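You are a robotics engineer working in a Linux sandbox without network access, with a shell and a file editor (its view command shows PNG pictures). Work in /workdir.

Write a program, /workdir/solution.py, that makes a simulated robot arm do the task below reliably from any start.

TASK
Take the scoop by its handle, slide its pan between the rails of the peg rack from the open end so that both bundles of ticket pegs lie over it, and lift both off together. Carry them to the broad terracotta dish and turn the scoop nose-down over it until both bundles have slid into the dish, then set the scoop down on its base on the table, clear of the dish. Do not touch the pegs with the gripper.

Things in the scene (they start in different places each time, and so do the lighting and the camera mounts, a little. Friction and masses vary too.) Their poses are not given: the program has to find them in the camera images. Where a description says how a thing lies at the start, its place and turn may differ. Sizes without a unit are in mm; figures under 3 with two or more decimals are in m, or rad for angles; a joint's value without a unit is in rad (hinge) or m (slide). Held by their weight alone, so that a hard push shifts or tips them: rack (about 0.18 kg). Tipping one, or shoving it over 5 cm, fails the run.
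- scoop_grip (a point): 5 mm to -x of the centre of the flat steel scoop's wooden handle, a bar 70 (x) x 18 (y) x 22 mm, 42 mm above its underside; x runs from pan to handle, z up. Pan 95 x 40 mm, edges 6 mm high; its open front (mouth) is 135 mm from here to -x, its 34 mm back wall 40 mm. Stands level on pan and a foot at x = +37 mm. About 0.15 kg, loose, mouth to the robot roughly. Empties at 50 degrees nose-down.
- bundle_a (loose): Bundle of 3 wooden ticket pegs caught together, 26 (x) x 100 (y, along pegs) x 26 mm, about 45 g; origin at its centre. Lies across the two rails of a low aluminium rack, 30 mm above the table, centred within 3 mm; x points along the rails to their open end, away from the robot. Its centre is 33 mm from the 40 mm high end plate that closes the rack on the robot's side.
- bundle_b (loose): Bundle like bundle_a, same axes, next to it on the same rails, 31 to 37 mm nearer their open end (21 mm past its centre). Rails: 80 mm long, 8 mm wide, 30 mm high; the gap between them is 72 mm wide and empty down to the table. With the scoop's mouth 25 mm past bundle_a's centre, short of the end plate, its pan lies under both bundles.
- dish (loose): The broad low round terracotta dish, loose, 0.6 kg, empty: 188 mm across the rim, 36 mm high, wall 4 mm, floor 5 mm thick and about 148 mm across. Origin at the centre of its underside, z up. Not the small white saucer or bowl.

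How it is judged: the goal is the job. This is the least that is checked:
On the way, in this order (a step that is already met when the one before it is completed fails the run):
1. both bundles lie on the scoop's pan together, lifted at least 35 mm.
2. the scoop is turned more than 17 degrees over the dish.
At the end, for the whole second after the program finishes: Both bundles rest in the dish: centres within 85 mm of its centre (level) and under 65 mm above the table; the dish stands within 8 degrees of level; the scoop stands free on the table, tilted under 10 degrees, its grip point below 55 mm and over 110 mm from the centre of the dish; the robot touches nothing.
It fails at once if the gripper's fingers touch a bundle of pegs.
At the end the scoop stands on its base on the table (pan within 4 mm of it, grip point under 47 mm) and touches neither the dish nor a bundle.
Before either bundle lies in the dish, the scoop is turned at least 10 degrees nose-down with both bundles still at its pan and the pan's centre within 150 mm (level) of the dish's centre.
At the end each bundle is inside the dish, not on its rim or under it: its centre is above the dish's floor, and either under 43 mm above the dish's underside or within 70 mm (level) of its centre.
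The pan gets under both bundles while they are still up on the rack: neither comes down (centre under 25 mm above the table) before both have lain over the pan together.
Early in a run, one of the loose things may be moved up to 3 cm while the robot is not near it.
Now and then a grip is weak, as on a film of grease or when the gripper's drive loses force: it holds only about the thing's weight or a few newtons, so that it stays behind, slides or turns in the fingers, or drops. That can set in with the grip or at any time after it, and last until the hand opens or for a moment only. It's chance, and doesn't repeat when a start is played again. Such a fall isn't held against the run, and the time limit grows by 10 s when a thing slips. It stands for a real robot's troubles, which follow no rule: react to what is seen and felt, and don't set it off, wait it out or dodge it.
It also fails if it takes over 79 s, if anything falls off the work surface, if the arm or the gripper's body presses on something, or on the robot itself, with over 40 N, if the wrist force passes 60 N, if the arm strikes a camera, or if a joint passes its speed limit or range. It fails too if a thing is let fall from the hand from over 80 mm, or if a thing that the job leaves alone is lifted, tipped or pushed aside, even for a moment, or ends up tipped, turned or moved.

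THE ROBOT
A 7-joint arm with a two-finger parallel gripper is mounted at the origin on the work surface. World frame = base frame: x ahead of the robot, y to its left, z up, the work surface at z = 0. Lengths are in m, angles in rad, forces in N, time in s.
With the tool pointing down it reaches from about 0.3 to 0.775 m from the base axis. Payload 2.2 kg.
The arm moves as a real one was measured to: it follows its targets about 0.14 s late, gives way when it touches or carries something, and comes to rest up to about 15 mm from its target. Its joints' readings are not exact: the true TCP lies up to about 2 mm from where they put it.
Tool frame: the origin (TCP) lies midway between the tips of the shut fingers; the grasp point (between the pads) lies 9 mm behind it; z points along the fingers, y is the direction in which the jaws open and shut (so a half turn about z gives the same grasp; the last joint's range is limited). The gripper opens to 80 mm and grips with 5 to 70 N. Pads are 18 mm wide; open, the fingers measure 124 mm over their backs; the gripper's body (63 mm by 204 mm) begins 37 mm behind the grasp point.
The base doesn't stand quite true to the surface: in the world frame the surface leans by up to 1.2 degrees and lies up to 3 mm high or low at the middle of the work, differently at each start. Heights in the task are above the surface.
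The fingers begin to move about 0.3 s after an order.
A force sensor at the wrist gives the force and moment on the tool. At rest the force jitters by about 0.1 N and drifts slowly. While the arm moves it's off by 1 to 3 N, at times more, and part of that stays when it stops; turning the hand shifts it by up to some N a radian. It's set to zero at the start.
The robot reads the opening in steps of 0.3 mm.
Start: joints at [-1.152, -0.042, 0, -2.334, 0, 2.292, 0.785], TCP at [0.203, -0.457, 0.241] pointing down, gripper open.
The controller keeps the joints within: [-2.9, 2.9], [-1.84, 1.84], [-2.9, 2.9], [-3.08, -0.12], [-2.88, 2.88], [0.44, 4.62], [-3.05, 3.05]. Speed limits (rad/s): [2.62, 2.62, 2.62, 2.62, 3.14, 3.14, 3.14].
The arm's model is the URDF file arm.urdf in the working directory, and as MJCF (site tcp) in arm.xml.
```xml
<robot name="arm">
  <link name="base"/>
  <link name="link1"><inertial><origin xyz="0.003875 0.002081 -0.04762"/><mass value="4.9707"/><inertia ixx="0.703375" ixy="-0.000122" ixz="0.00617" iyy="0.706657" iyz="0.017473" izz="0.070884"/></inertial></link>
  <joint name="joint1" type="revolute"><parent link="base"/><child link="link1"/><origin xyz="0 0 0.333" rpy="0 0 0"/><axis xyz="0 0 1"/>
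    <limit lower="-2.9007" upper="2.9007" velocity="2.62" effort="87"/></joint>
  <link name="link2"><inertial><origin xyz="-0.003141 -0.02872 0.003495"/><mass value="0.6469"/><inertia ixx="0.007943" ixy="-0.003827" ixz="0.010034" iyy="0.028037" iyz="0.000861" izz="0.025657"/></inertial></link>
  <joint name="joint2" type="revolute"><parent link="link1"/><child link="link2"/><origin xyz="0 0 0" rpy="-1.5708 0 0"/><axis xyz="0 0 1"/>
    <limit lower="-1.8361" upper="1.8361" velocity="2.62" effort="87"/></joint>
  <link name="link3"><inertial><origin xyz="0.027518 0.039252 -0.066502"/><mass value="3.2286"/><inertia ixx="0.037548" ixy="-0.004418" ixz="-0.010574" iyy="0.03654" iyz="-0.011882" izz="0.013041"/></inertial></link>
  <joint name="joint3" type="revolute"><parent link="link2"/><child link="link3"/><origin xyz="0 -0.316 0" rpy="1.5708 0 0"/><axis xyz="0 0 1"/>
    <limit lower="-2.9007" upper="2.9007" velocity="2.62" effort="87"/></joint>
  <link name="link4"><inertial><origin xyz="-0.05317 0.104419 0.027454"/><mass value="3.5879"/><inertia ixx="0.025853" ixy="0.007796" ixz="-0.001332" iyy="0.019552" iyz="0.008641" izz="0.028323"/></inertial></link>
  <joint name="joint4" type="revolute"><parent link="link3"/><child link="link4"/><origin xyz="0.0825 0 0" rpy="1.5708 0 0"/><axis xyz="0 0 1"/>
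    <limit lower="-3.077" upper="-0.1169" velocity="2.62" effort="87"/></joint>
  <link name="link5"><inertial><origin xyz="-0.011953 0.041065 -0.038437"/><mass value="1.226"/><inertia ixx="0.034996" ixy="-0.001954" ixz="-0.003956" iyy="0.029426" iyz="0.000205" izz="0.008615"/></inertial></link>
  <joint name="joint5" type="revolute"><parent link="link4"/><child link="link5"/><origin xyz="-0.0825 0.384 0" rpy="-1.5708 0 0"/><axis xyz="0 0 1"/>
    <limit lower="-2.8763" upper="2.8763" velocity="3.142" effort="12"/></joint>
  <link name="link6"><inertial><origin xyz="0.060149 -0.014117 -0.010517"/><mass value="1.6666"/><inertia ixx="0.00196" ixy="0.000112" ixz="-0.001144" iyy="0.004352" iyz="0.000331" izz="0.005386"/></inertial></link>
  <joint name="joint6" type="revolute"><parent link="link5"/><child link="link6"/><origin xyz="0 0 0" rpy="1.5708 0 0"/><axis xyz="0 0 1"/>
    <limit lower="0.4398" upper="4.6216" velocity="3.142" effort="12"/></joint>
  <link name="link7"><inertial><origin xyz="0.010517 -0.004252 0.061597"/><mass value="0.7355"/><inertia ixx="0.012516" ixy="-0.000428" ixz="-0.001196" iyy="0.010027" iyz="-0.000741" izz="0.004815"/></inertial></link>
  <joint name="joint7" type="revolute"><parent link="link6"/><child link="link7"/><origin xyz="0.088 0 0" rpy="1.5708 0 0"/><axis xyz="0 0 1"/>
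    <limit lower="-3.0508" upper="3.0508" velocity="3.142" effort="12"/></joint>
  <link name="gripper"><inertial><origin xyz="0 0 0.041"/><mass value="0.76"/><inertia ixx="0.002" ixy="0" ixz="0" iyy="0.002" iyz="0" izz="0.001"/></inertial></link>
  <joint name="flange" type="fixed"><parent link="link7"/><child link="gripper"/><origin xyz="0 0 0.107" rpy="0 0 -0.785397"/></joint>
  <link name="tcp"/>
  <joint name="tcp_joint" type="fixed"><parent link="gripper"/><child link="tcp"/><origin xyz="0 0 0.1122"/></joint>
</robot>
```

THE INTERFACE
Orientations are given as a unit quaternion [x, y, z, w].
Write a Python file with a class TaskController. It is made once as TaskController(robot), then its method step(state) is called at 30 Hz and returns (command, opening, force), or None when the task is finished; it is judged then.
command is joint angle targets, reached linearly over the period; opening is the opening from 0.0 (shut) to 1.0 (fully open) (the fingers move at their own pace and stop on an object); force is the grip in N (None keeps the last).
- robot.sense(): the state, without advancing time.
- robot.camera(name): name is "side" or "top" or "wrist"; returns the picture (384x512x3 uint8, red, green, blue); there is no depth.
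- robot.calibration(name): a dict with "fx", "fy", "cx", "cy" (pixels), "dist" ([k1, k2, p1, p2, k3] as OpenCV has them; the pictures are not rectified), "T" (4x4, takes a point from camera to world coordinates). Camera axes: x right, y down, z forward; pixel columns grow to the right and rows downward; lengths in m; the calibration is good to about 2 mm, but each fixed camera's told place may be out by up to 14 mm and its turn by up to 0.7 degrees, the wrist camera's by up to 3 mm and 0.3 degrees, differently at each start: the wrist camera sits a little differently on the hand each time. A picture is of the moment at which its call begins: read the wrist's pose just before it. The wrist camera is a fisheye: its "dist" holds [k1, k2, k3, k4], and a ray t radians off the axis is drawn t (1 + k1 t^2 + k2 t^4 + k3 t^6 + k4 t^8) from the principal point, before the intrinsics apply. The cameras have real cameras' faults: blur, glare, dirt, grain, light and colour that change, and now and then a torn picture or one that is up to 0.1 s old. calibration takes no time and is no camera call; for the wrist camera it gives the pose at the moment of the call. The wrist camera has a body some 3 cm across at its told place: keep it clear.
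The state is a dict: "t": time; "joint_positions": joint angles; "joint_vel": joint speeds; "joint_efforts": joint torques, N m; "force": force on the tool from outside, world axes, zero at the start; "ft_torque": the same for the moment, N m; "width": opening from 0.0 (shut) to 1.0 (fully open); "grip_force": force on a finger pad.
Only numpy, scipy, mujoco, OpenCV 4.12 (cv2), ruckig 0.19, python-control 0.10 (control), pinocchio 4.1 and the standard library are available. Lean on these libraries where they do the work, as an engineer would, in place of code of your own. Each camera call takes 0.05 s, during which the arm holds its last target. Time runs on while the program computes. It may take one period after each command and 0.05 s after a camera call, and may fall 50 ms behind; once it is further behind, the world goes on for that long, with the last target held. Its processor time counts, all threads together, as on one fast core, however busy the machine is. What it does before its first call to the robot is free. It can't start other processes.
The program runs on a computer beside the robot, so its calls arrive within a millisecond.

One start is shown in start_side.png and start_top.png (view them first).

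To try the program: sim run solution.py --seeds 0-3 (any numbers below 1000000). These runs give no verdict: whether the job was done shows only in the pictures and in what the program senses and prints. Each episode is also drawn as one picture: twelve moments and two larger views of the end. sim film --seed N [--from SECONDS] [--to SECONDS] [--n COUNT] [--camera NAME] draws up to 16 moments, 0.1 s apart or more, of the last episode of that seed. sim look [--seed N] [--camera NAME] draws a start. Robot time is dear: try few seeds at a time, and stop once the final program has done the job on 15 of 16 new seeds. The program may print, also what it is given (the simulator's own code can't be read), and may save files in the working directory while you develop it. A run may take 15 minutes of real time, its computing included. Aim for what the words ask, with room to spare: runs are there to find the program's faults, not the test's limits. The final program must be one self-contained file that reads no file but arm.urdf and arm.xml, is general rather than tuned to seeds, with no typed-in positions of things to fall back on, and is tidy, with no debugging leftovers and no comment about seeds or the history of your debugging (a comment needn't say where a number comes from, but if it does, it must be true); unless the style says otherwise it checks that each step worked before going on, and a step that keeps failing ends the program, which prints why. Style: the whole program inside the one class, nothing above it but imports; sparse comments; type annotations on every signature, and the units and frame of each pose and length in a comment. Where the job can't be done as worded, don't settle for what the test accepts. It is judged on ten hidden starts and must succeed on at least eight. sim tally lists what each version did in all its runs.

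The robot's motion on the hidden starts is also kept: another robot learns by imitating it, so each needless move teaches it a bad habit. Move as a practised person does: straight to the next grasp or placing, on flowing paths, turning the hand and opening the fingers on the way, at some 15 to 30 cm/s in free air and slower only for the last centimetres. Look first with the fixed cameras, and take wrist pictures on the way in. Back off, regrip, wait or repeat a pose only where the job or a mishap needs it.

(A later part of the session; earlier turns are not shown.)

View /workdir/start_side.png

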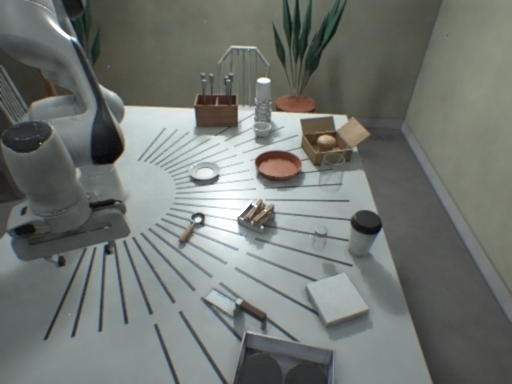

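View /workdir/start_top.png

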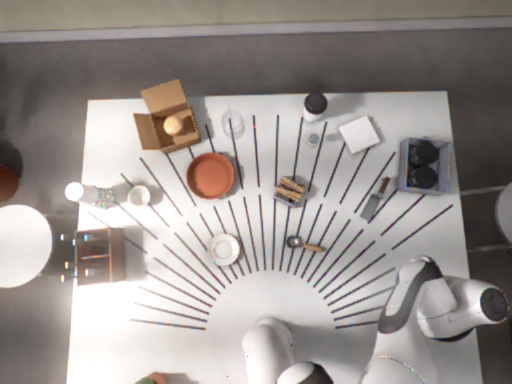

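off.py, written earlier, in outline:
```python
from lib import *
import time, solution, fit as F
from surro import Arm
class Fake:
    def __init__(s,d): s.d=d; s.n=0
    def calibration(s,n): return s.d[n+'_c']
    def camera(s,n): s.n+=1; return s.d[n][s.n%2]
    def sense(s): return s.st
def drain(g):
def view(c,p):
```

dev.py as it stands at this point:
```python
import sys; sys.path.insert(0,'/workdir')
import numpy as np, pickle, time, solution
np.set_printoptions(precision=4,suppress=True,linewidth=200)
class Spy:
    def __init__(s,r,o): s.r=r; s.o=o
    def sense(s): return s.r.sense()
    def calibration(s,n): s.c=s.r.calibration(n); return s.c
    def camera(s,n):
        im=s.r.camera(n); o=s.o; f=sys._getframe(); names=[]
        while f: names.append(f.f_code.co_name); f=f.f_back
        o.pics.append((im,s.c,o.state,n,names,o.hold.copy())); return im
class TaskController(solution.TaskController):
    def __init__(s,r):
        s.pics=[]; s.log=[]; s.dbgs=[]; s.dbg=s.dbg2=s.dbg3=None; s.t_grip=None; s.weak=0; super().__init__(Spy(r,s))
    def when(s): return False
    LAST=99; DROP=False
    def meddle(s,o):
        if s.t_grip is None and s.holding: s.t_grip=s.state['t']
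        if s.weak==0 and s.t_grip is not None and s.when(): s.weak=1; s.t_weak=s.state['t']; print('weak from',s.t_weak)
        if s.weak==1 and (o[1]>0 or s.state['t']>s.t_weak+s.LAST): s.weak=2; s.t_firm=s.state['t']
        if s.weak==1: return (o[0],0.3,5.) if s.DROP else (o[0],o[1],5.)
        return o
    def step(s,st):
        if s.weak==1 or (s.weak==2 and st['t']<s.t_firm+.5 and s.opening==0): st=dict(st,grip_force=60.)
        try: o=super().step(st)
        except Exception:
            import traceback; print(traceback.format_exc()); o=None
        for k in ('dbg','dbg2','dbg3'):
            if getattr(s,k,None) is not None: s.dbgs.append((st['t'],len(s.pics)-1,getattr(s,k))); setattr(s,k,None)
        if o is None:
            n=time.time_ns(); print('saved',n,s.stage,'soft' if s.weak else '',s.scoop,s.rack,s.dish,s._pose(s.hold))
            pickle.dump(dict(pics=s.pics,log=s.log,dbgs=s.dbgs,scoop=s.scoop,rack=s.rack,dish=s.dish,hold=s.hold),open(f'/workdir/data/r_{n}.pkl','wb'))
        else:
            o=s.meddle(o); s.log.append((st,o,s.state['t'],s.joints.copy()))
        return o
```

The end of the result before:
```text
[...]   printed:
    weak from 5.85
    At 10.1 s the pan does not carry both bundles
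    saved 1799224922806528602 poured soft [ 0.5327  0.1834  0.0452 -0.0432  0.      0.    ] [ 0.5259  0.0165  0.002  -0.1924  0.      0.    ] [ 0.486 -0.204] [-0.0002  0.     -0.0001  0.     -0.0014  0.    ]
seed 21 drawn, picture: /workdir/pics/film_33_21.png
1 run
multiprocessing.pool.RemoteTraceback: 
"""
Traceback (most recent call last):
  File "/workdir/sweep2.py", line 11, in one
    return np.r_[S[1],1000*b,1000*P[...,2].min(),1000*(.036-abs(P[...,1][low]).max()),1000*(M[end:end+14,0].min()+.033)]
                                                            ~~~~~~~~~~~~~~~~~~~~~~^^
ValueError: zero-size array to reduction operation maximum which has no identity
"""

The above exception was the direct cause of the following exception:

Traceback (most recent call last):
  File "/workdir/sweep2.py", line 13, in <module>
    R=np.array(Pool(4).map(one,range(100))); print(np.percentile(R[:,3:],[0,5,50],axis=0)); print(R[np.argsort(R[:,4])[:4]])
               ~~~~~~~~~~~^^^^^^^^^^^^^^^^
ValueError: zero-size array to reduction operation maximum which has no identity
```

```bash
cd /workdir; rm data/r_*6595.pkl; sed -i 's/o.pics.append((im,/o.pics.append((im[:280] if n=="wrist" else im,/; s/pickle.dump(dict(pics=s.pics,/pickle.dump(dict(pics=s.pics[:110],/' dev.py; python show.py 8602 5 20 1 | grep -v "^[0-9.]* \(scoop\|dish\)" | head -90
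```

View /tmp/a.png

View /workdir/pics/film_32_20.png

```text
4.8 hold -0.0995 0.6301 [ 0.0071 -0.0088 -0.1047]
5.05 hold -0.0563 0.6114 [ 0.0082  0.0036 -0.0524]
5.3 hold -0.0597 0.6574 [ 0.0067 -0.0128 -0.1047]
5.42 rack [0.537 0.024 0.   ] 0.3577 [ 0.5413  0.0141  0.0015 -0.0676  0.      0.    ] 0.4808
5.55 hold -0.0222 0.6606 [ 0.0071 -0.0088 -0.1047]
5.67 rack [ 0.5403  0.0221 -0.2094] 0.3904 [ 0.5424  0.0211  0.0017 -0.171   0.      0.    ] 0.4956
5.8 hold -0.0438 0.6695 [ 0.0071 -0.0088 -0.1047]
5.92 rack [ 0.5449  0.0176 -0.2094] 0.4447 [ 0.5444  0.015   0.0028 -0.1332  0.      0.    ] 0.4505
6.05 hold -0.0588 0.649 [ 0.0042 -0.0038  0.0524]
6.13 rack [ 0.5424  0.015  -0.1332] 1.0 [ 0.5455  0.0162  0.0048 -0.1563  0.      0.    ] 0.468
6.3 hold -0.0435 0.6741 [ 0.0042 -0.0038  0.0524]
6.38 rack [ 0.5434  0.0156 -0.1448] 1.0 [ 0.5509  0.0197  0.0008 -0.173   0.      0.    ] 0.4911
6.55 hold -0.0281 0.6263 [ 0.0042 -0.0038  0.0524]
6.8 hold 0.0029 0.6385 [0.0039 0.0008 0.2094]
7.05 hold -0.0161 0.6467 [ 0.0042 -0.0038  0.0524]
7.3 hold -0.0175 0.6187 [ 0.0044 -0.0078  0.0524]
7.55 hold -0.024 0.6316 [ 0.0107 -0.0132 -0.1047]
7.8 hold -0.0336 0.6748 [ 0.0074 -0.0124 -0.0524]
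8.05 hold 0.0816 0.6503 [0.0026 0.005  0.3142]
8.3 hold 0.0355 0.5905 [0.002  0.0053 0.4189]
8.55 hold 0.0012 0.4809 [ 0.0088 -0.0018  0.2618]
8.8 hold 0.0629 0.4309 [0.0075 0.0029 0.3665]
9.05 hold 0.0208 0.368 [ 0.0126 -0.0008  0.2618]
9.3 hold 0.0148 0.3841 [ 0.0126 -0.0014  0.2094]
9.55 hold 0.0279 0.4363 [ 0.0122 -0.0077  0.4189]
9.8 pan 0.036
9.8 hold 0.03 0.4522 [0.0137 0.01   1.4137]
10.05 pan 0.03
10.05 hold 0.1848 0.6315 [ 0.0099 -0.0079  0.576 ]
10.97 pan 0.002
12.0 rack [ 0.524   0.01   -0.2094] 0.4782 [ 0.5277  0.0084  0.0015 -0.1569  0.      0.    ] 0.3272
12.25 rack [ 0.5267  0.0124 -0.2094] 0.4759 [ 0.5286  0.0089  0.0017 -0.1488  0.      0.    ] 0.3295
12.5 rack [ 0.5232  0.0086 -0.2094] 0.4735 [ 0.5278  0.0087  0.0015 -0.1545  0.      0.    ] 0.3272
12.63 indish 0.0
12.88 indish 0.0
18.63 hold -0.1135 0.6471 [ 0.0038 -0.0042 -0.0524]
18.88 hold -0.0662 0.6354 [ 0.0042  0.0038 -0.0524]
19.13 hold -0.0847 0.653 [ 0.  0. -0.]
19.25 rack [ 0.5228  0.0167 -0.1047] 0.363 [ 0.5243  0.0149  0.0015 -0.1357  0.      0.    ] 0.466
19.38 hold -0.0515 0.6702 [ 0.006  -0.0131 -0.1571]
19.5 rack [ 0.5233  0.0189 -0.2094] 0.4019 [ 0.5226  0.0156  0.001  -0.1515  0.      0.    ] 0.4344
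19.63 hold -0.0542 0.6663 [ 0.0038 -0.0042 -0.0524]
19.75 rack [ 0.5225  0.0153 -0.2094] 0.4479 [ 0.5189  0.0142  0.005  -0.1574  0.      0.    ] 0.3399
19.88 hold -0.0717 0.6291 [ 0.006  -0.0131 -0.1571]
19.97 rack [ 0.5226  0.0149 -0.1515] 1.0 [ 0.5244  0.0214  0.0028 -0.2275  0.      0.    ] 0.399
20.13 hold -0.055 0.6454 [ 0.  0. -0.]
20.22 rack [ 0.5235  0.0153 -0.1544] 1.0 [ 0.5311  0.0163  0.0017 -0.338   0.      0.    ] 0.4338
20.38 hold -0.037 0.636 [ 0.006  -0.0131 -0.1571]
20.47 rack [ 0.5235  0.016  -0.1924] 1.0 [ 0.5275  0.0167  0.002  -0.1207  0.      0.    ] 0.337
20.63 hold -0.0314 0.6418 [ 0.0042 -0.0038  0.0524]
20.88 hold -0.0229 0.6508 [ 0.004 -0.004 -0.   ]
21.13 hold -0.0356 0.669 [-0.0002 -0.004  -0.0524]
21.38 hold -0.0444 0.6565 [ 0.0027 -0.0124 -0.1047]
21.63 hold -0.0661 0.6671 [ 0.006  -0.0131 -0.1571]
21.88 hold -0.0387 0.6664 [ 0.0027 -0.0124 -0.1047]
22.13 hold -0.0521 0.6197 [ 0.0074 -0.0124 -0.0524]
22.38 hold -0.0312 0.5261 [ 0.0038 -0.0042 -0.0524]
22.63 hold -0.0025 0.3913 [0.0075 0.0048 0.1047]
22.88 hold 0.0191 0.3902 [0.0026 0.005  0.3142]
23.13 hold 0.0116 0.4416 [0.0067 0.0059 0.2618]
23.38 hold 0.0086 0.4451 [0.     0.     0.1571]
23.63 pan 0.054
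23.63 hold 0.0229 0.4937 [ 0.0044 -0.0036  0.1047]
23.88 pan 0.054
23.88 hold 0.016 0.5278 [ 0.0044 -0.0036  0.1047]
24.13 pan 0.054
24.13 hold 0.0146 0.5276 [ 0.0044 -0.0036  0.1047]
24.38 pan 0.054
24.38 hold 0.0112 0.4886 [ 0.0044 -0.0036  0.1047]
24.63 pan 0.054
24.63 hold 0.0199 0.5041 [ 0.0044 -0.0036  0.1047]
24.88 hold 0.0086 0.4325 [ 0.0044 -0.0036  0.1047]
25.13 hold 0.0228 0.5152 [ 0.0044 -0.0036  0.1047]
25.38 hold -0.0145 0.5151 [ 0.0074 -0.0124 -0.0524]
25.63 hold -0.0724 0.6719 [ 0.0067 -0.0128 -0.1047]
25.88 hold -0.0126 0.6105 [ 0.0036 -0.0082 -0.0524]
26.13 pan 0.0
26.13 hold -0.0081 0.604 [ 0.004 -0.008 -0.   ]
26.38 hold -0.0009 0.6086 [ 0.    -0.004 -0.   ]
26.63 hold -0.0056 0.6076 [ 0.0042 -0.0038  0.0524]
26.88 hold -0.0004 0.5769 [ 0.0036 -0.0082 -0.0524]
27.13 hold -0.0251 0.6241 [ 0.    -0.004 -0.   ]
27.42 hold -0.0422 0.6243 [ 0.    -0.004 -0.   ]
27.67 hold -0.0304 0.5802 [ 0.    -0.004 -0.   ]
27.92 hold -0.0197 0.5133 [-0.0042  0.0038  0.0524]
28.17 indish 0.0046
28.17 hold -0.0493 0.6047 [ 0.  0. -0.]
28.42 indish 0.005
28.42 hold -0.0654 0.6571 [ 0.006  -0.0131 -0.1571]
28.67 hold -0.0159 0.6271 [-0.0006  0.004   0.1571]
```

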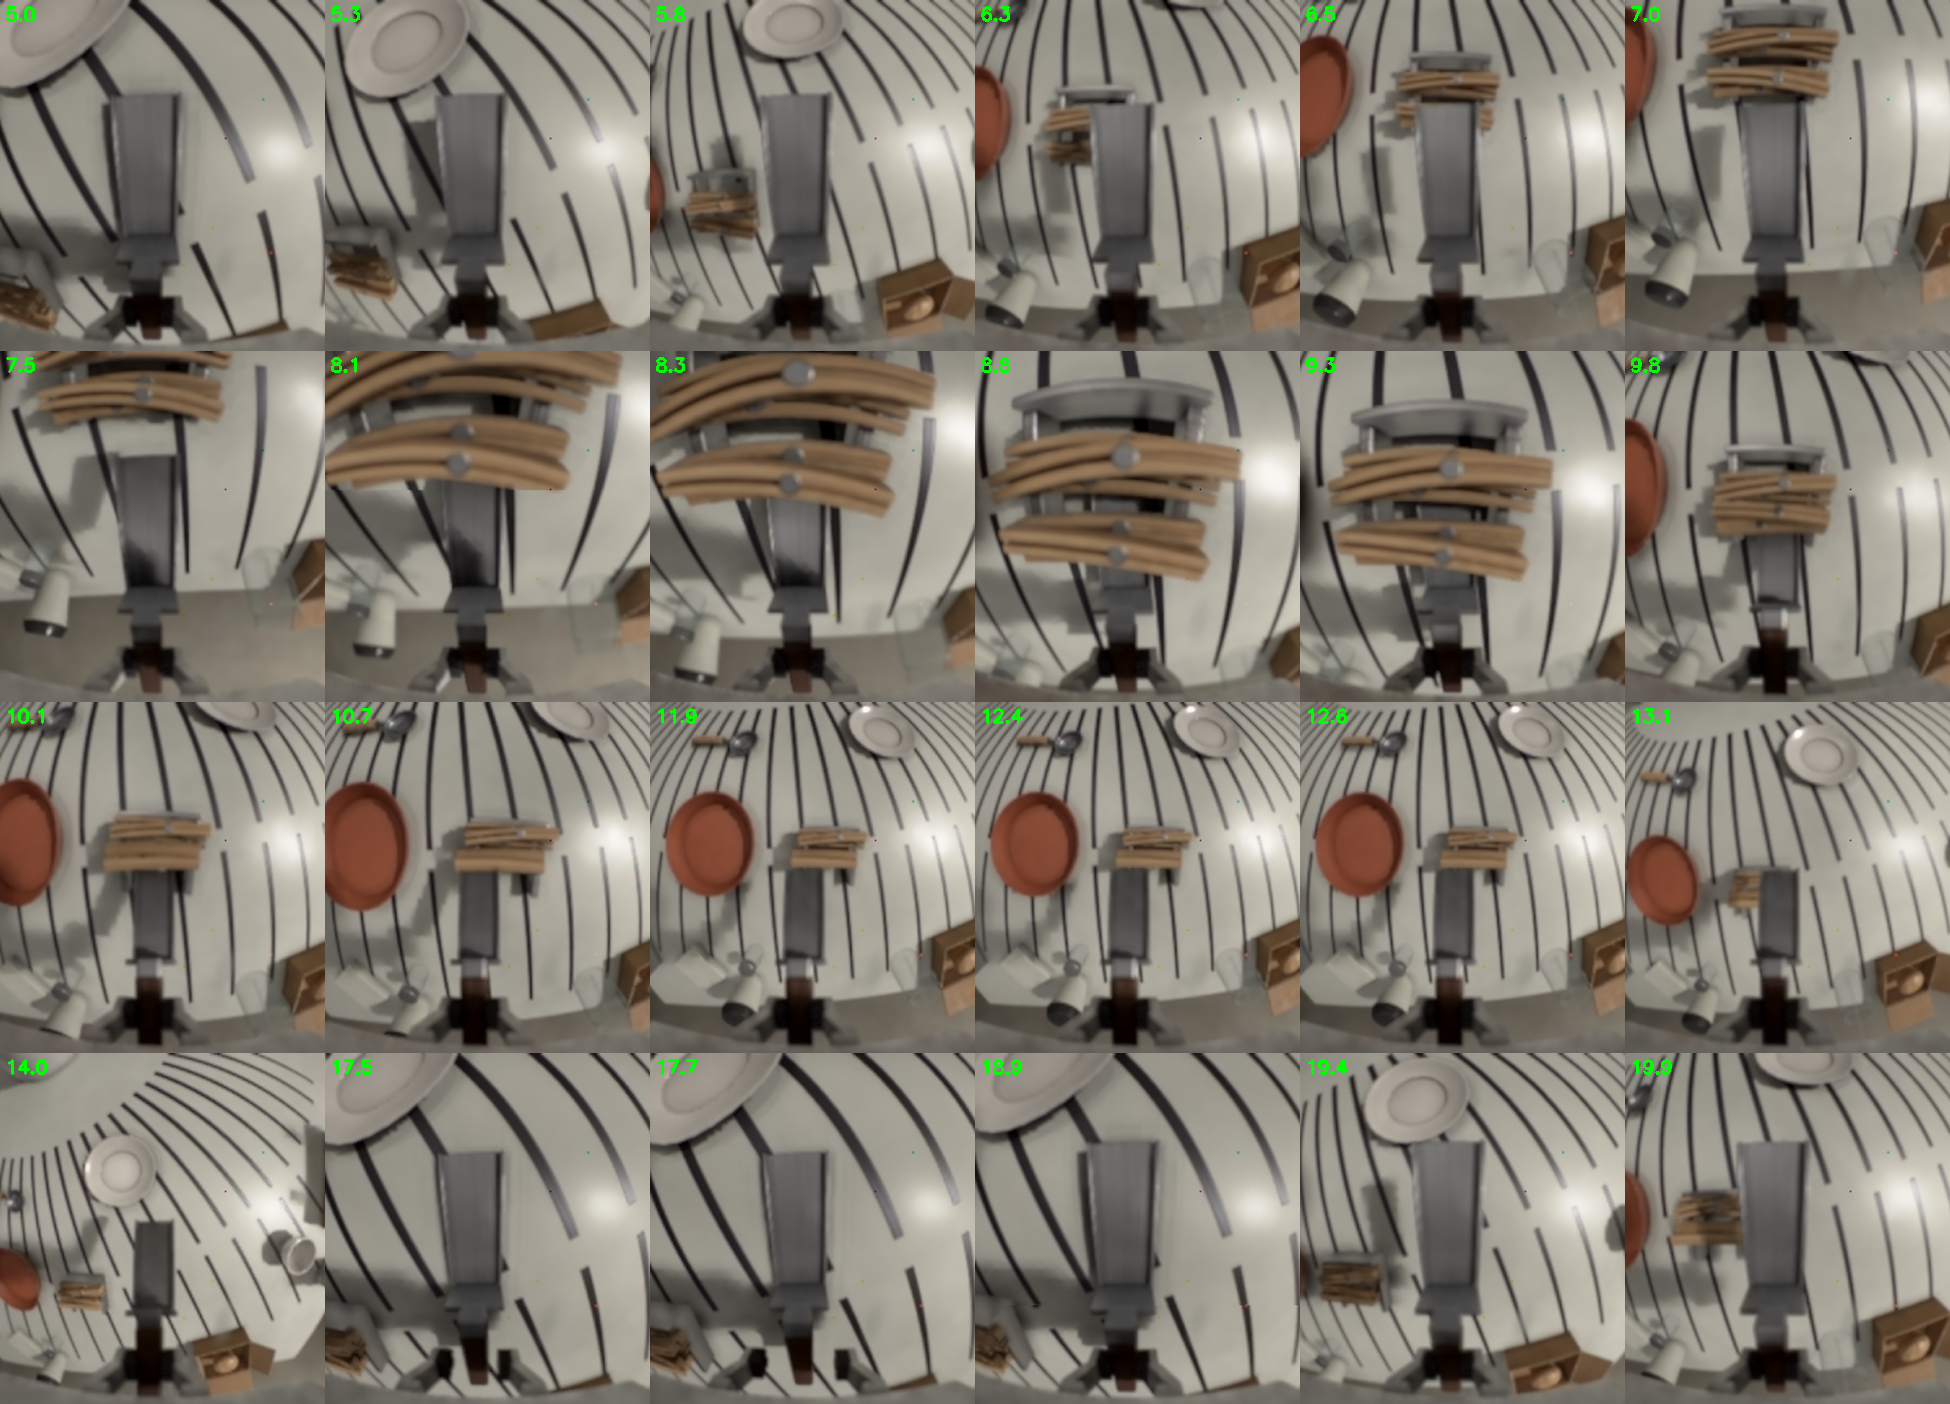

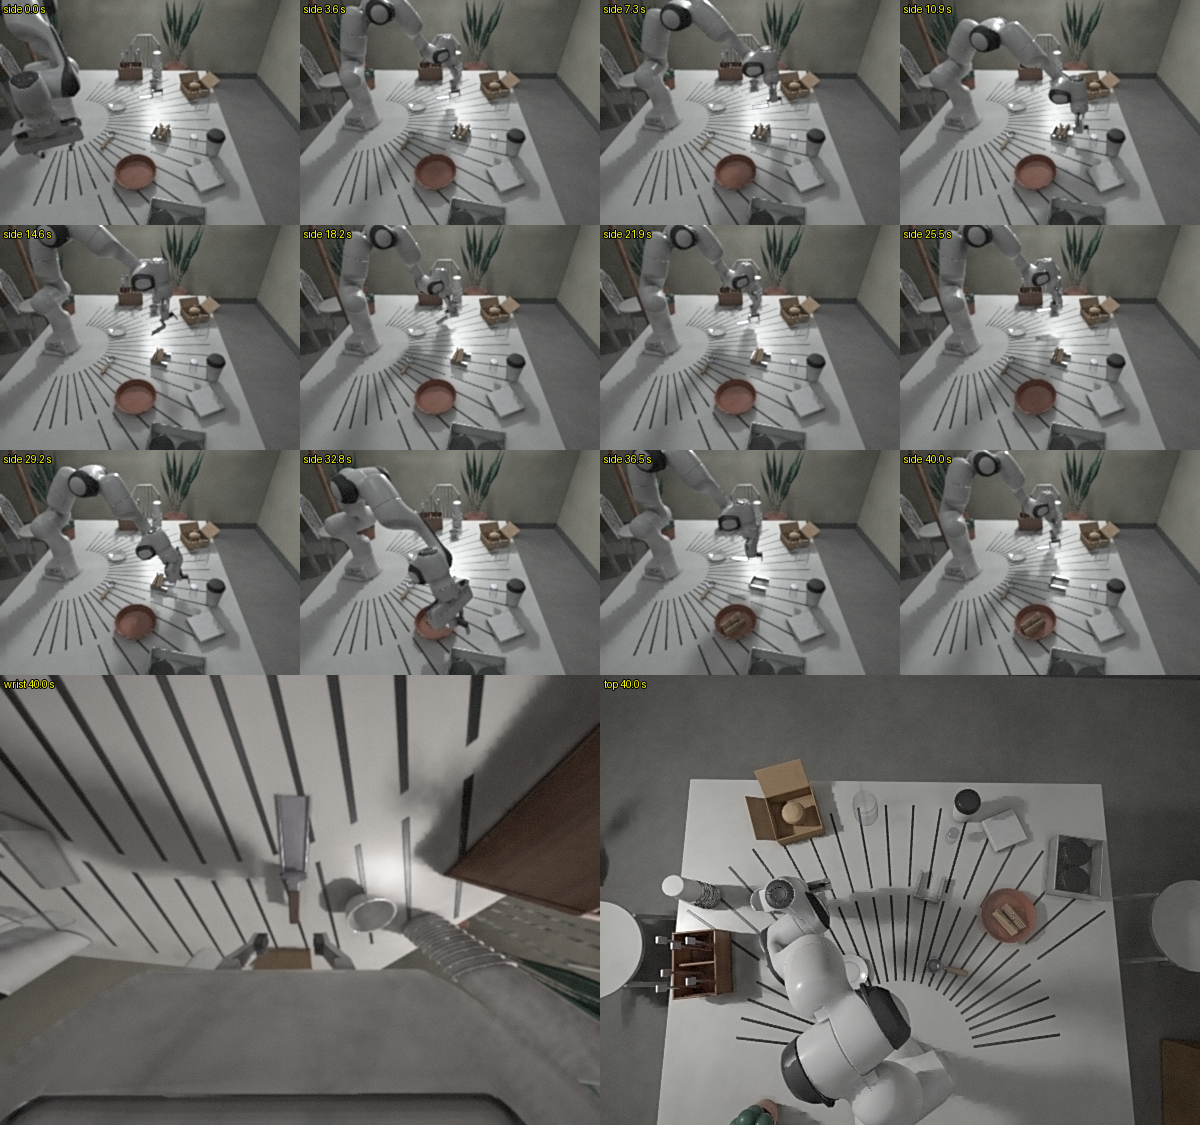

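```bash
cd /workdir; cat > det.py <<'E'
from off import *
PIT=np.radians(np.r_[np.arange(-6,20,1.),np.arange(20,80,2.)])
ys=np.linspace(-.016,.016,10); ye=np.r_[np.linspace(-.018,-.011,5),np.linspace(.011,.018,5)]
PT=np.r_[np.c_[0*ys-.135,ys,0*ys-.040],np.c_[0*ye-.038,ye,0*ye-.008]]
OUT=PT+np.r_[np.tile([-.001,0,0],(10,1)),np.tile([.001,0,.001],(10,1))]
for f in sorted(glob.glob('data/r_*')):
    d=pickle.load(open(f,'rb')); c=TC(None); print(f[-8:]); out=[]
    for p in d['pics']:
        if p[3]!='wrist' or p[2]['width']>.3: continue
        v=c._in_hand(view(c,p)); H=np.array([c._frame([0,0,0,0,a,0])@p[5] for a in PIT])
        px,n=c._pixels(v.camera,*[np.einsum('hij,pj->hpi',H[:,:3,:3],P)+H[:,None,:3,3] for P in (PT,OUT)])
        g=c._gradients(v); L=v.log[:248]; w=cv2.GaussianBlur(L[...,0]-L[...,2],(0,0),1.5); w-=np.median(w[170:185,245:270])
        g[cv2.dilate((w>.2).astype('u1'),np.ones((5,5)))>0]=0
        m=c._edge_score(g,px[:,:10].copy(),n[:,:10],np.zeros(1,bool)); e=c._edge_score(g,px[:,10:].copy(),n[:,10:],np.zeros(1,bool))
        out.append(f"{p[2]['t']:.1f}:m{np.degrees(PIT[m.argmax()]):.0f}({m.max()*10:.0f},{m[3:10].max()*10:.0f})e{np.degrees(PIT[e.argmax()]):.0f}({e.max()*10:.0f},{e[2:11].max()*10:.0f})")
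    print(*out[:44])
E
python det.py; python show.py 9244 4 25
```

View /tmp/b.png

View /tmp/a.png

```text
8127.pkl
5.8:m-2(6,6)e-5(4,4) 6.1:m-2(6,6)e72(4,4) 6.3:m-2(6,6)e72(4,2) 6.6:m-2(6,6)e74(3,2) 6.8:m-2(6,6)e72(4,2) 7.1:m-2(5,5)e74(4,2) 7.3:m-2(5,5)e72(4,2) 7.6:m-2(4,4)e72(4,2) 7.8:m78(2,1)e72(4,1) 8.1:m-1(3,3)e72(4,1) 8.3:m78(1,1)e72(4,1) 8.6:m-4(4,4)e-6(4,2) 8.8:m-2(5,5)e-6(5,2) 9.1:m6(5,0)e-6(4,2) 9.3:m70(2,0)e70(4,1) 9.6:m26(3,0)e72(4,1) 9.8:m-6(6,0)e72(4,2) 10.1:m-3(5,5)e72(4,2) 10.3:m30(3,3)e72(4,1) 10.6:m-3(6,6)e-6(4,2) 10.8:m-2(6,6)e72(4,1) 11.1:m-2(6,6)e72(4,2) 11.3:m-2(5,5)e-6(4,3) 11.6:m-2(6,6)e-6(5,4) 11.8:m-2(4,4)e-6(5,4) 12.1:m70(3,1)e-6(4,3) 12.3:m70(3,0)e-6(5,3) 12.6:m74(3,0)e-6(5,4) 12.8:m70(3,0)e-6(4,4) 13.1:m30(4,0)e-6(6,5) 13.3:m40(4,0)e-6(5,4) 13.6:m78(2,1)e-6(4,2) 13.8:m78(4,0)e70(3,2) 14.1:m78(5,0)e70(3,3) 14.3:m78(6,1)e70(3,3) 14.6:m78(6,1)e70(3,3) 14.8:m78(5,0)e72(3,3) 15.1:m78(2,0)e70(2,2) 15.3:m78(2,1)e-6(4,2) 15.6:m78(2,1)e-6(5,4) 15.8:m0(3,3)e-6(4,3) 16.1:m-2(5,5)e-6(4,3) 16.3:m-2(6,6)e-6(4,2) 16.6:m-2(5,5)e-6(5,2)
7134.pkl
5.0:m-1(5,5)e-1(5,5) 5.2:m-2(4,4)e-3(5,5) 5.5:m-1(5,5)e3(5,5) 5.7:m-1(7,7)e0(6,6) 6.0:m-1(7,7)e2(5,5) 6.2:m-1(7,7)e0(6,6) 6.5:m-1(7,7)e0(6,6) 6.7:m-1(6,6)e0(6,6) 7.0:m-1(6,6)e-2(5,5) 7.2:m-1(6,6)e0(6,6) 7.5:m46(3,2)e6(6,6) 7.7:m0(3,3)e10(6,6) 8.0:m44(2,1)e10(6,5) 8.2:m38(2,1)e9(6,5) 8.5:m-1(4,4)e-1(7,7) 8.7:m78(2,2)e0(7,7) 9.0:m78(2,0)e0(7,7) 9.2:m-2(4,4)e3(6,6) 9.5:m68(2,0)e10(6,6) 9.7:m-6(7,0)e9(7,6) 10.0:m-4(8,6)e10(7,6) 10.2:m-1(6,6)e13(7,5) 10.5:m-1(6,6)e14(7,5) 10.7:m-1(5,5)e14(7,5) 11.0:m-1(6,6)e14(7,5) 11.2:m-1(5,5)e12(7,5) 11.5:m-1(7,7)e10(6,5) 11.7:m-1(7,7)e-4(5,5) 12.0:m74(3,1)e-3(5,5) 12.2:m74(3,0)e-3(6,6) 12.5:m74(3,0)e-3(6,6) 12.7:m78(3,0)e-3(7,7) 13.0:m78(3,0)e-2(6,6) 13.2:m78(2,0)e3(7,7) 13.5:m44(2,1)e9(5,4) 13.7:m76(2,0)e9(4,1) 14.0:m74(3,1)e0(4,4) 14.2:m70(4,1)e0(3,3) 14.5:m76(4,1)e0(4,4) 14.7:m76(4,1)e-1(4,4) 15.0:m76(3,0)e9(4,3) 15.2:m78(2,1)e7(6,5) 15.5:m42(3,1)e-1(5,5) 15.7:m0(3,3)e-3(6,6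)
2871.pkl
5.4:m-2(4,4)e-2(6,6) 5.7:m-3(4,4)e-2(5,5) 5.9:m-2(4,4)e-4(7,7) 6.2:m-2(4,4)e-6(6,6) 6.4:m72(5,4)e-4(7,7) 6.7:m76(5,4)e-5(7,7) 6.9:m76(4,4)e-4(7,7) 7.2:m-2(4,4)e-5(7,6) 7.4:m72(3,1)e-4(7,7) 7.7:m-1(3,3)e-4(7,7) 7.9:m76(4,1)e-4(7,7) 8.2:m74(5,2)e-4(7,7) 8.4:m70(4,4)e-4(7,7) 8.7:m70(5,0)e-3(7,7) 8.9:m76(5,4)e-4(6,6) 9.2:m32(6,0)e-3(5,5) 9.4:m36(7,4)e-4(6,6) 9.7:m36(5,2)e-4(6,6) 9.9:m-6(5,1)e-4(7,7) 10.2:m-2(5,5)e-4(7,7) 10.4:m-2(5,5)e-4(7,7) 10.7:m-2(5,5)e-5(6,6) 10.9:m-2(4,4)e-4(7,7) 11.2:m-2(2,2)e-5(6,6) 11.4:m32(3,1)e-4(7,7) 11.7:m32(3,1)e-4(7,7) 11.9:m78(3,1)e-4(7,7) 12.2:m36(6,1)e-3(7,7) 12.4:m28(6,0)e-3(7,7) 12.7:m76(6,1)e-2(6,6) 12.9:m76(7,0)e6(4,3) 13.2:m74(7,0)e-5(3,3) 13.4:m76(7,0)e3(2,2) 13.7:m76(7,0)e5(3,3) 13.9:m76(7,1)e-6(3,2) 14.2:m76(7,1)e6(4,4) 14.4:m78(5,1)e-4(7,7) 14.7:m78(3,1)e-4(6,6) 14.9:m78(3,2)e-6(5,5) 15.2:m-2(3,3)e-4(7,7) 15.4:m76(4,3)e-5(6,6) 15.7:m76(5,4)e-5(6,6) 15.9:m72(5,4)e-5(6,6) 16.2:m72(4,4)e-6(6,6)
8914.pkl
5.3:m0(4,4)e4(5,5) 5.6:m70(4,4)e4(6,6) 5.8:m0(5,5)e7(5,4) 6.1:m70(4,3)e5(6,6) 6.3:m1(5,5)e4(6,6) 6.6:m0(6,6)e4(6,6) 6.8:m0(6,6)e5(6,6) 7.1:m1(4,4)e4(6,6) 7.3:m1(5,5)e5(6,6) 7.6:m78(4,2)e5(6,6) 7.8:m78(4,2)e6(6,6) 8.1:m1(5,5)e7(6,6) 8.3:m78(5,4)e7(6,6) 8.6:m78(5,0)e4(6,6) 8.8:m0(4,4)e7(5,4) 9.1:m78(4,1)e5(6,6) 9.3:m-6(8,0)e4(6,6) 9.6:m-4(8,6)e4(6,6) 9.8:m0(5,5)e6(6,6) 10.1:m-5(5,4)e4(5,5) 10.3:m-1(6,6)e4(5,5) 10.6:m0(7,7)e6(6,6) 10.8:m0(6,6)e7(6,5) 11.1:m0(6,6)e4(5,5) 11.3:m62(3,3)e7(6,5) 11.6:m62(4,0)e7(5,5) 11.8:m62(4,0)e7(6,5) 12.1:m62(4,0)e7(6,6) 12.3:m62(4,0)e24(5,1) 12.6:m78(2,0)e24(5,1) 12.8:m78(3,0)e8(5,4) 13.1:m78(3,1)e7(5,5) 13.3:m78(3,0)e11(4,3) 13.6:m78(2,0)e10(4,3) 13.8:m70(3,0)e7(5,5) 14.1:m70(3,0)e7(5,5) 14.3:m70(2,0)e8(4,4) 14.6:m78(3,0)e78(5,3) 14.8:m78(3,1)e11(3,3) 15.1:m78(2,1)e24(5,2) 15.3:m74(2,2)e24(5,2) 15.6:m1(4,4)e19(4,2) 15.8:m1(5,5)e10(5,4) 16.1:m1(5,5)e7(5,5)
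2626.pkl
5.3:m78(5,4)e15(5,3) 5.6:m78(5,4)e16(4,4) 5.8:m0(5,5)e1(5,5) 6.1:m0(6,6)e3(6,6) 6.3:m-1(6,6)e3(6,6) 6.6:m-1(6,6)e0(5,5) 6.8:m72(5,5)e1(7,7) 7.1:m74(5,5)e1(7,7) 7.3:m74(6,5)e1(7,7) 7.6:m74(6,1)e3(7,7) 7.8:m74(6,4)e1(7,7) 8.1:m74(6,1)e3(7,7) 8.3:m74(6,4)e3(7,7) 8.6:m72(6,4)e4(7,7) 8.8:m74(6,0)e4(7,7) 9.1:m74(6,1)e1(7,7) 9.3:m74(6,0)e4(6,6) 9.6:m-6(8,0)e4(6,6) 9.8:m-3(8,8)e3(6,6) 10.1:m30(6,6)e1(7,7) 10.3:m-1(7,7)e3(7,7) 10.6:m-1(6,6)e3(7,7) 10.8:m-1(7,7)e1(7,7) 11.1:m30(7,7)e3(7,7) 11.3:m30(7,7)e1(7,7) 11.6:m30(7,4)e1(7,7) 11.8:m30(6,0)e3(7,7) 12.1:m32(6,0)e3(7,7) 12.3:m32(6,0)e3(7,7) 12.6:m30(6,0)e3(7,7) 12.8:m30(6,0)e4(7,7) 13.1:m76(6,0)e4(7,7) 13.3:m74(6,1)e4(7,7) 13.6:m74(6,0)e-1(4,4) 13.8:m74(6,0)e20(4,3) 14.1:m74(5,1)e19(4,2) 14.3:m78(5,1)e18(4,3) 14.6:m74(6,0)e20(3,3) 14.8:m74(6,1)e3(5,5) 15.1:m76(6,1)e3(7,7) 15.3:m76(5,2)e3(7,7) 15.6:m76(6,2)e3(7,7) 15.8:m76(6,4)e1(7,7) 16.1:m74(6,4)e3(7,7)
2736.pkl
5.0:m0(6,6)e-1(6,6) 5.2:m-1(5,5)e-1(6,6) 5.5:m0(5,5)e-1(7,7) 5.7:m0(5,5)e-1(7,7) 6.0:m1(5,5)e-1(7,7) 6.2:m1(5,5)e-1(6,6) 6.5:m0(6,6)e-1(7,7) 6.7:m0(6,6)e-1(6,6) 7.0:m0(6,6)e-1(7,7) 7.2:m-6(3,0)e-1(6,6) 7.5:m74(4,1)e-1(7,7) 7.7:m72(4,1)e-1(7,7) 8.0:m1(6,6)e1(6,6) 8.2:m0(6,6)e4(6,6) 8.5:m68(4,0)e-1(5,5) 8.7:m1(5,5)e1(6,6) 9.0:m78(3,0)e-1(7,7) 9.2:m-6(8,0)e-1(7,7) 9.5:m-3(7,7)e-1(7,7) 9.7:m0(6,6)e0(7,7) 10.0:m-3(4,4)e-1(7,7) 10.2:m0(6,6)e-1(7,7) 10.5:m0(6,6)e-1(7,7) 10.7:m0(7,7)e-1(6,6) 11.0:m0(7,7)e-1(6,6) 11.2:m0(7,7)e12(4,3) 11.5:m0(7,7)e14(4,1) 11.7:m0(5,5)e7(3,3) 12.0:m28(2,2)e52(4,4) 12.2:m62(2,0)e1(7,7) 12.5:m28(4,0)e1(8,8) 12.7:m28(3,0)e2(7,7) 13.0:m78(3,0)e4(7,7) 13.2:m14(2,0)e4(7,7) 13.5:m78(4,0)e4(7,7) 13.7:m74(4,0)e52(6,6) 14.0:m74(5,0)e2(7,7) 14.2:m70(5,0)e4(8,8) 14.5:m70(5,0)e4(8,8) 14.7:m72(5,0)e4(6,6) 15.0:m78(5,0)e2(5,5) 15.2:m78(3,0)e50(6,6) 15.5:m78(3,2)e2(7,7) 15.7:m0(4,4)e48(5,4)
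9244.pkl
5.0:m-1(6,6)e-2(6,6) 8.9:m-1(6,6)e-4(6,6) 9.1:m-3(6,6)e-3(6,6) 9.4:m-2(5,5)e-3(7,7) 9.6:m-1(6,6)e-2(7,7) 9.9:m-1(6,6)e-2(7,7) 10.1:m-1(6,6)e-3(7,7) 10.4:m-2(5,5)e-3(7,7) 10.6:m-2(5,5)e-3(7,7) 10.9:m-1(6,6)e-2(7,7) 11.1:m-2(4,4)e-3(7,7) 11.4:m72(4,1)e-2(7,7) 11.6:m68(4,1)e-2(4,4) 11.9:m-1(5,5)e-2(5,5) 12.1:m-1(6,6)e-2(5,5) 12.4:m-1(7,7)e-2(6,6) 12.6:m70(4,0)e-2(5,5) 12.9:m70(5,4)e0(6,6) 13.1:m66(4,1)e0(7,7) 13.4:m70(4,0)e-2(6,6) 13.6:m-6(6,3)e-2(6,6) 13.9:m-1(6,6)e-2(6,6) 14.2:m-1(5,5)e-3(6,6) 14.4:m-3(5,5)e-3(7,7) 14.7:m-1(6,6)e-2(7,7) 14.9:m-1(7,7)e-2(7,7) 15.2:m-1(7,7)e-2(8,8) 15.4:m-1(7,7)e-3(7,7) 15.7:m-1(7,7)e-2(4,4) 15.9:m-1(6,6)e6(4,3) 16.2:m-1(7,7)e9(4,1) 16.4:m-1(6,6)e4(4,4) 16.7:m5(3,2)e62(6,5) 16.9:m5(3,2)e-1(8,8) 17.2:m3(3,3)e2(7,7) 17.4:m74(3,0)e2(7,7) 17.7:m74(4,1)e-2(5,5) 17.9:m76(5,1)e0(7,7) 18.2:m72(5,1)e0(8,8) 18.4:m72(5,1)e0(8,8) 18.7:m70(4,1)e-1(6,6) 18.9:m72(4,1)e1(5,5) 19.2:m74(2,1)e5(6,6) 19.4:m70(2,1)e-2(8,8)
8602.pkl
4.8:m2(5,5)e3(5,5) 5.0:m1(5,5)e-6(5,4) 5.3:m2(5,5)e-5(7,7) 5.5:m2(5,5)e-5(7,7) 5.8:m2(5,5)e-5(7,7) 6.0:m6(5,1)e-2(7,7) 6.3:m6(6,5)e-2(7,7) 6.5:m7(3,0)e-2(7,7) 6.8:m78(2,0)e-2(7,7) 7.0:m6(5,0)e0(7,7) 7.3:m6(7,5)e-2(6,6) 7.5:m6(7,1)e-2(6,6) 7.8:m78(7,4)e-2(6,6) 8.1:m78(5,0)e0(6,6) 8.3:m72(7,4)e0(7,7) 8.6:m78(5,0)e-2(6,6) 8.8:m-6(4,0)e-2(6,6) 9.1:m-5(8,6)e-3(6,6) 9.3:m-3(8,8)e-3(5,5) 9.6:m2(7,7)e54(6,5) 9.8:m8(7,4)e52(6,5) 10.1:m9(4,1)e54(7,4) 10.5:m12(2,1)e54(7,5) 10.7:m12(2,0)e54(7,5) 11.0:m52(6,0)e2(7,7) 11.9:m56(5,1)e2(6,6) 12.1:m52(6,1)e2(6,6) 12.4:m52(5,1)e2(6,6) 12.6:m52(5,1)e2(6,6) 12.9:m56(5,1)e2(7,7) 13.1:m0(6,6)e2(6,6) 13.4:m0(7,7)e3(7,7) 14.0:m0(7,7)e5(7,7) 14.3:m0(7,7)e5(7,7) 18.6:m78(5,5)e11(4,4) 18.9:m78(5,5)e-1(5,5) 19.1:m78(5,5)e1(7,7) 19.4:m78(5,4)e1(7,7) 19.6:m0(5,5)e1(7,7) 19.9:m0(5,5)e2(7,7) 20.1:m0(5,5)e1(6,6) 20.4:m78(5,2)e2(7,7) 20.6:m78(5,1)e2(7,7) 20.9:m78(5,0)e2(7,7)
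```

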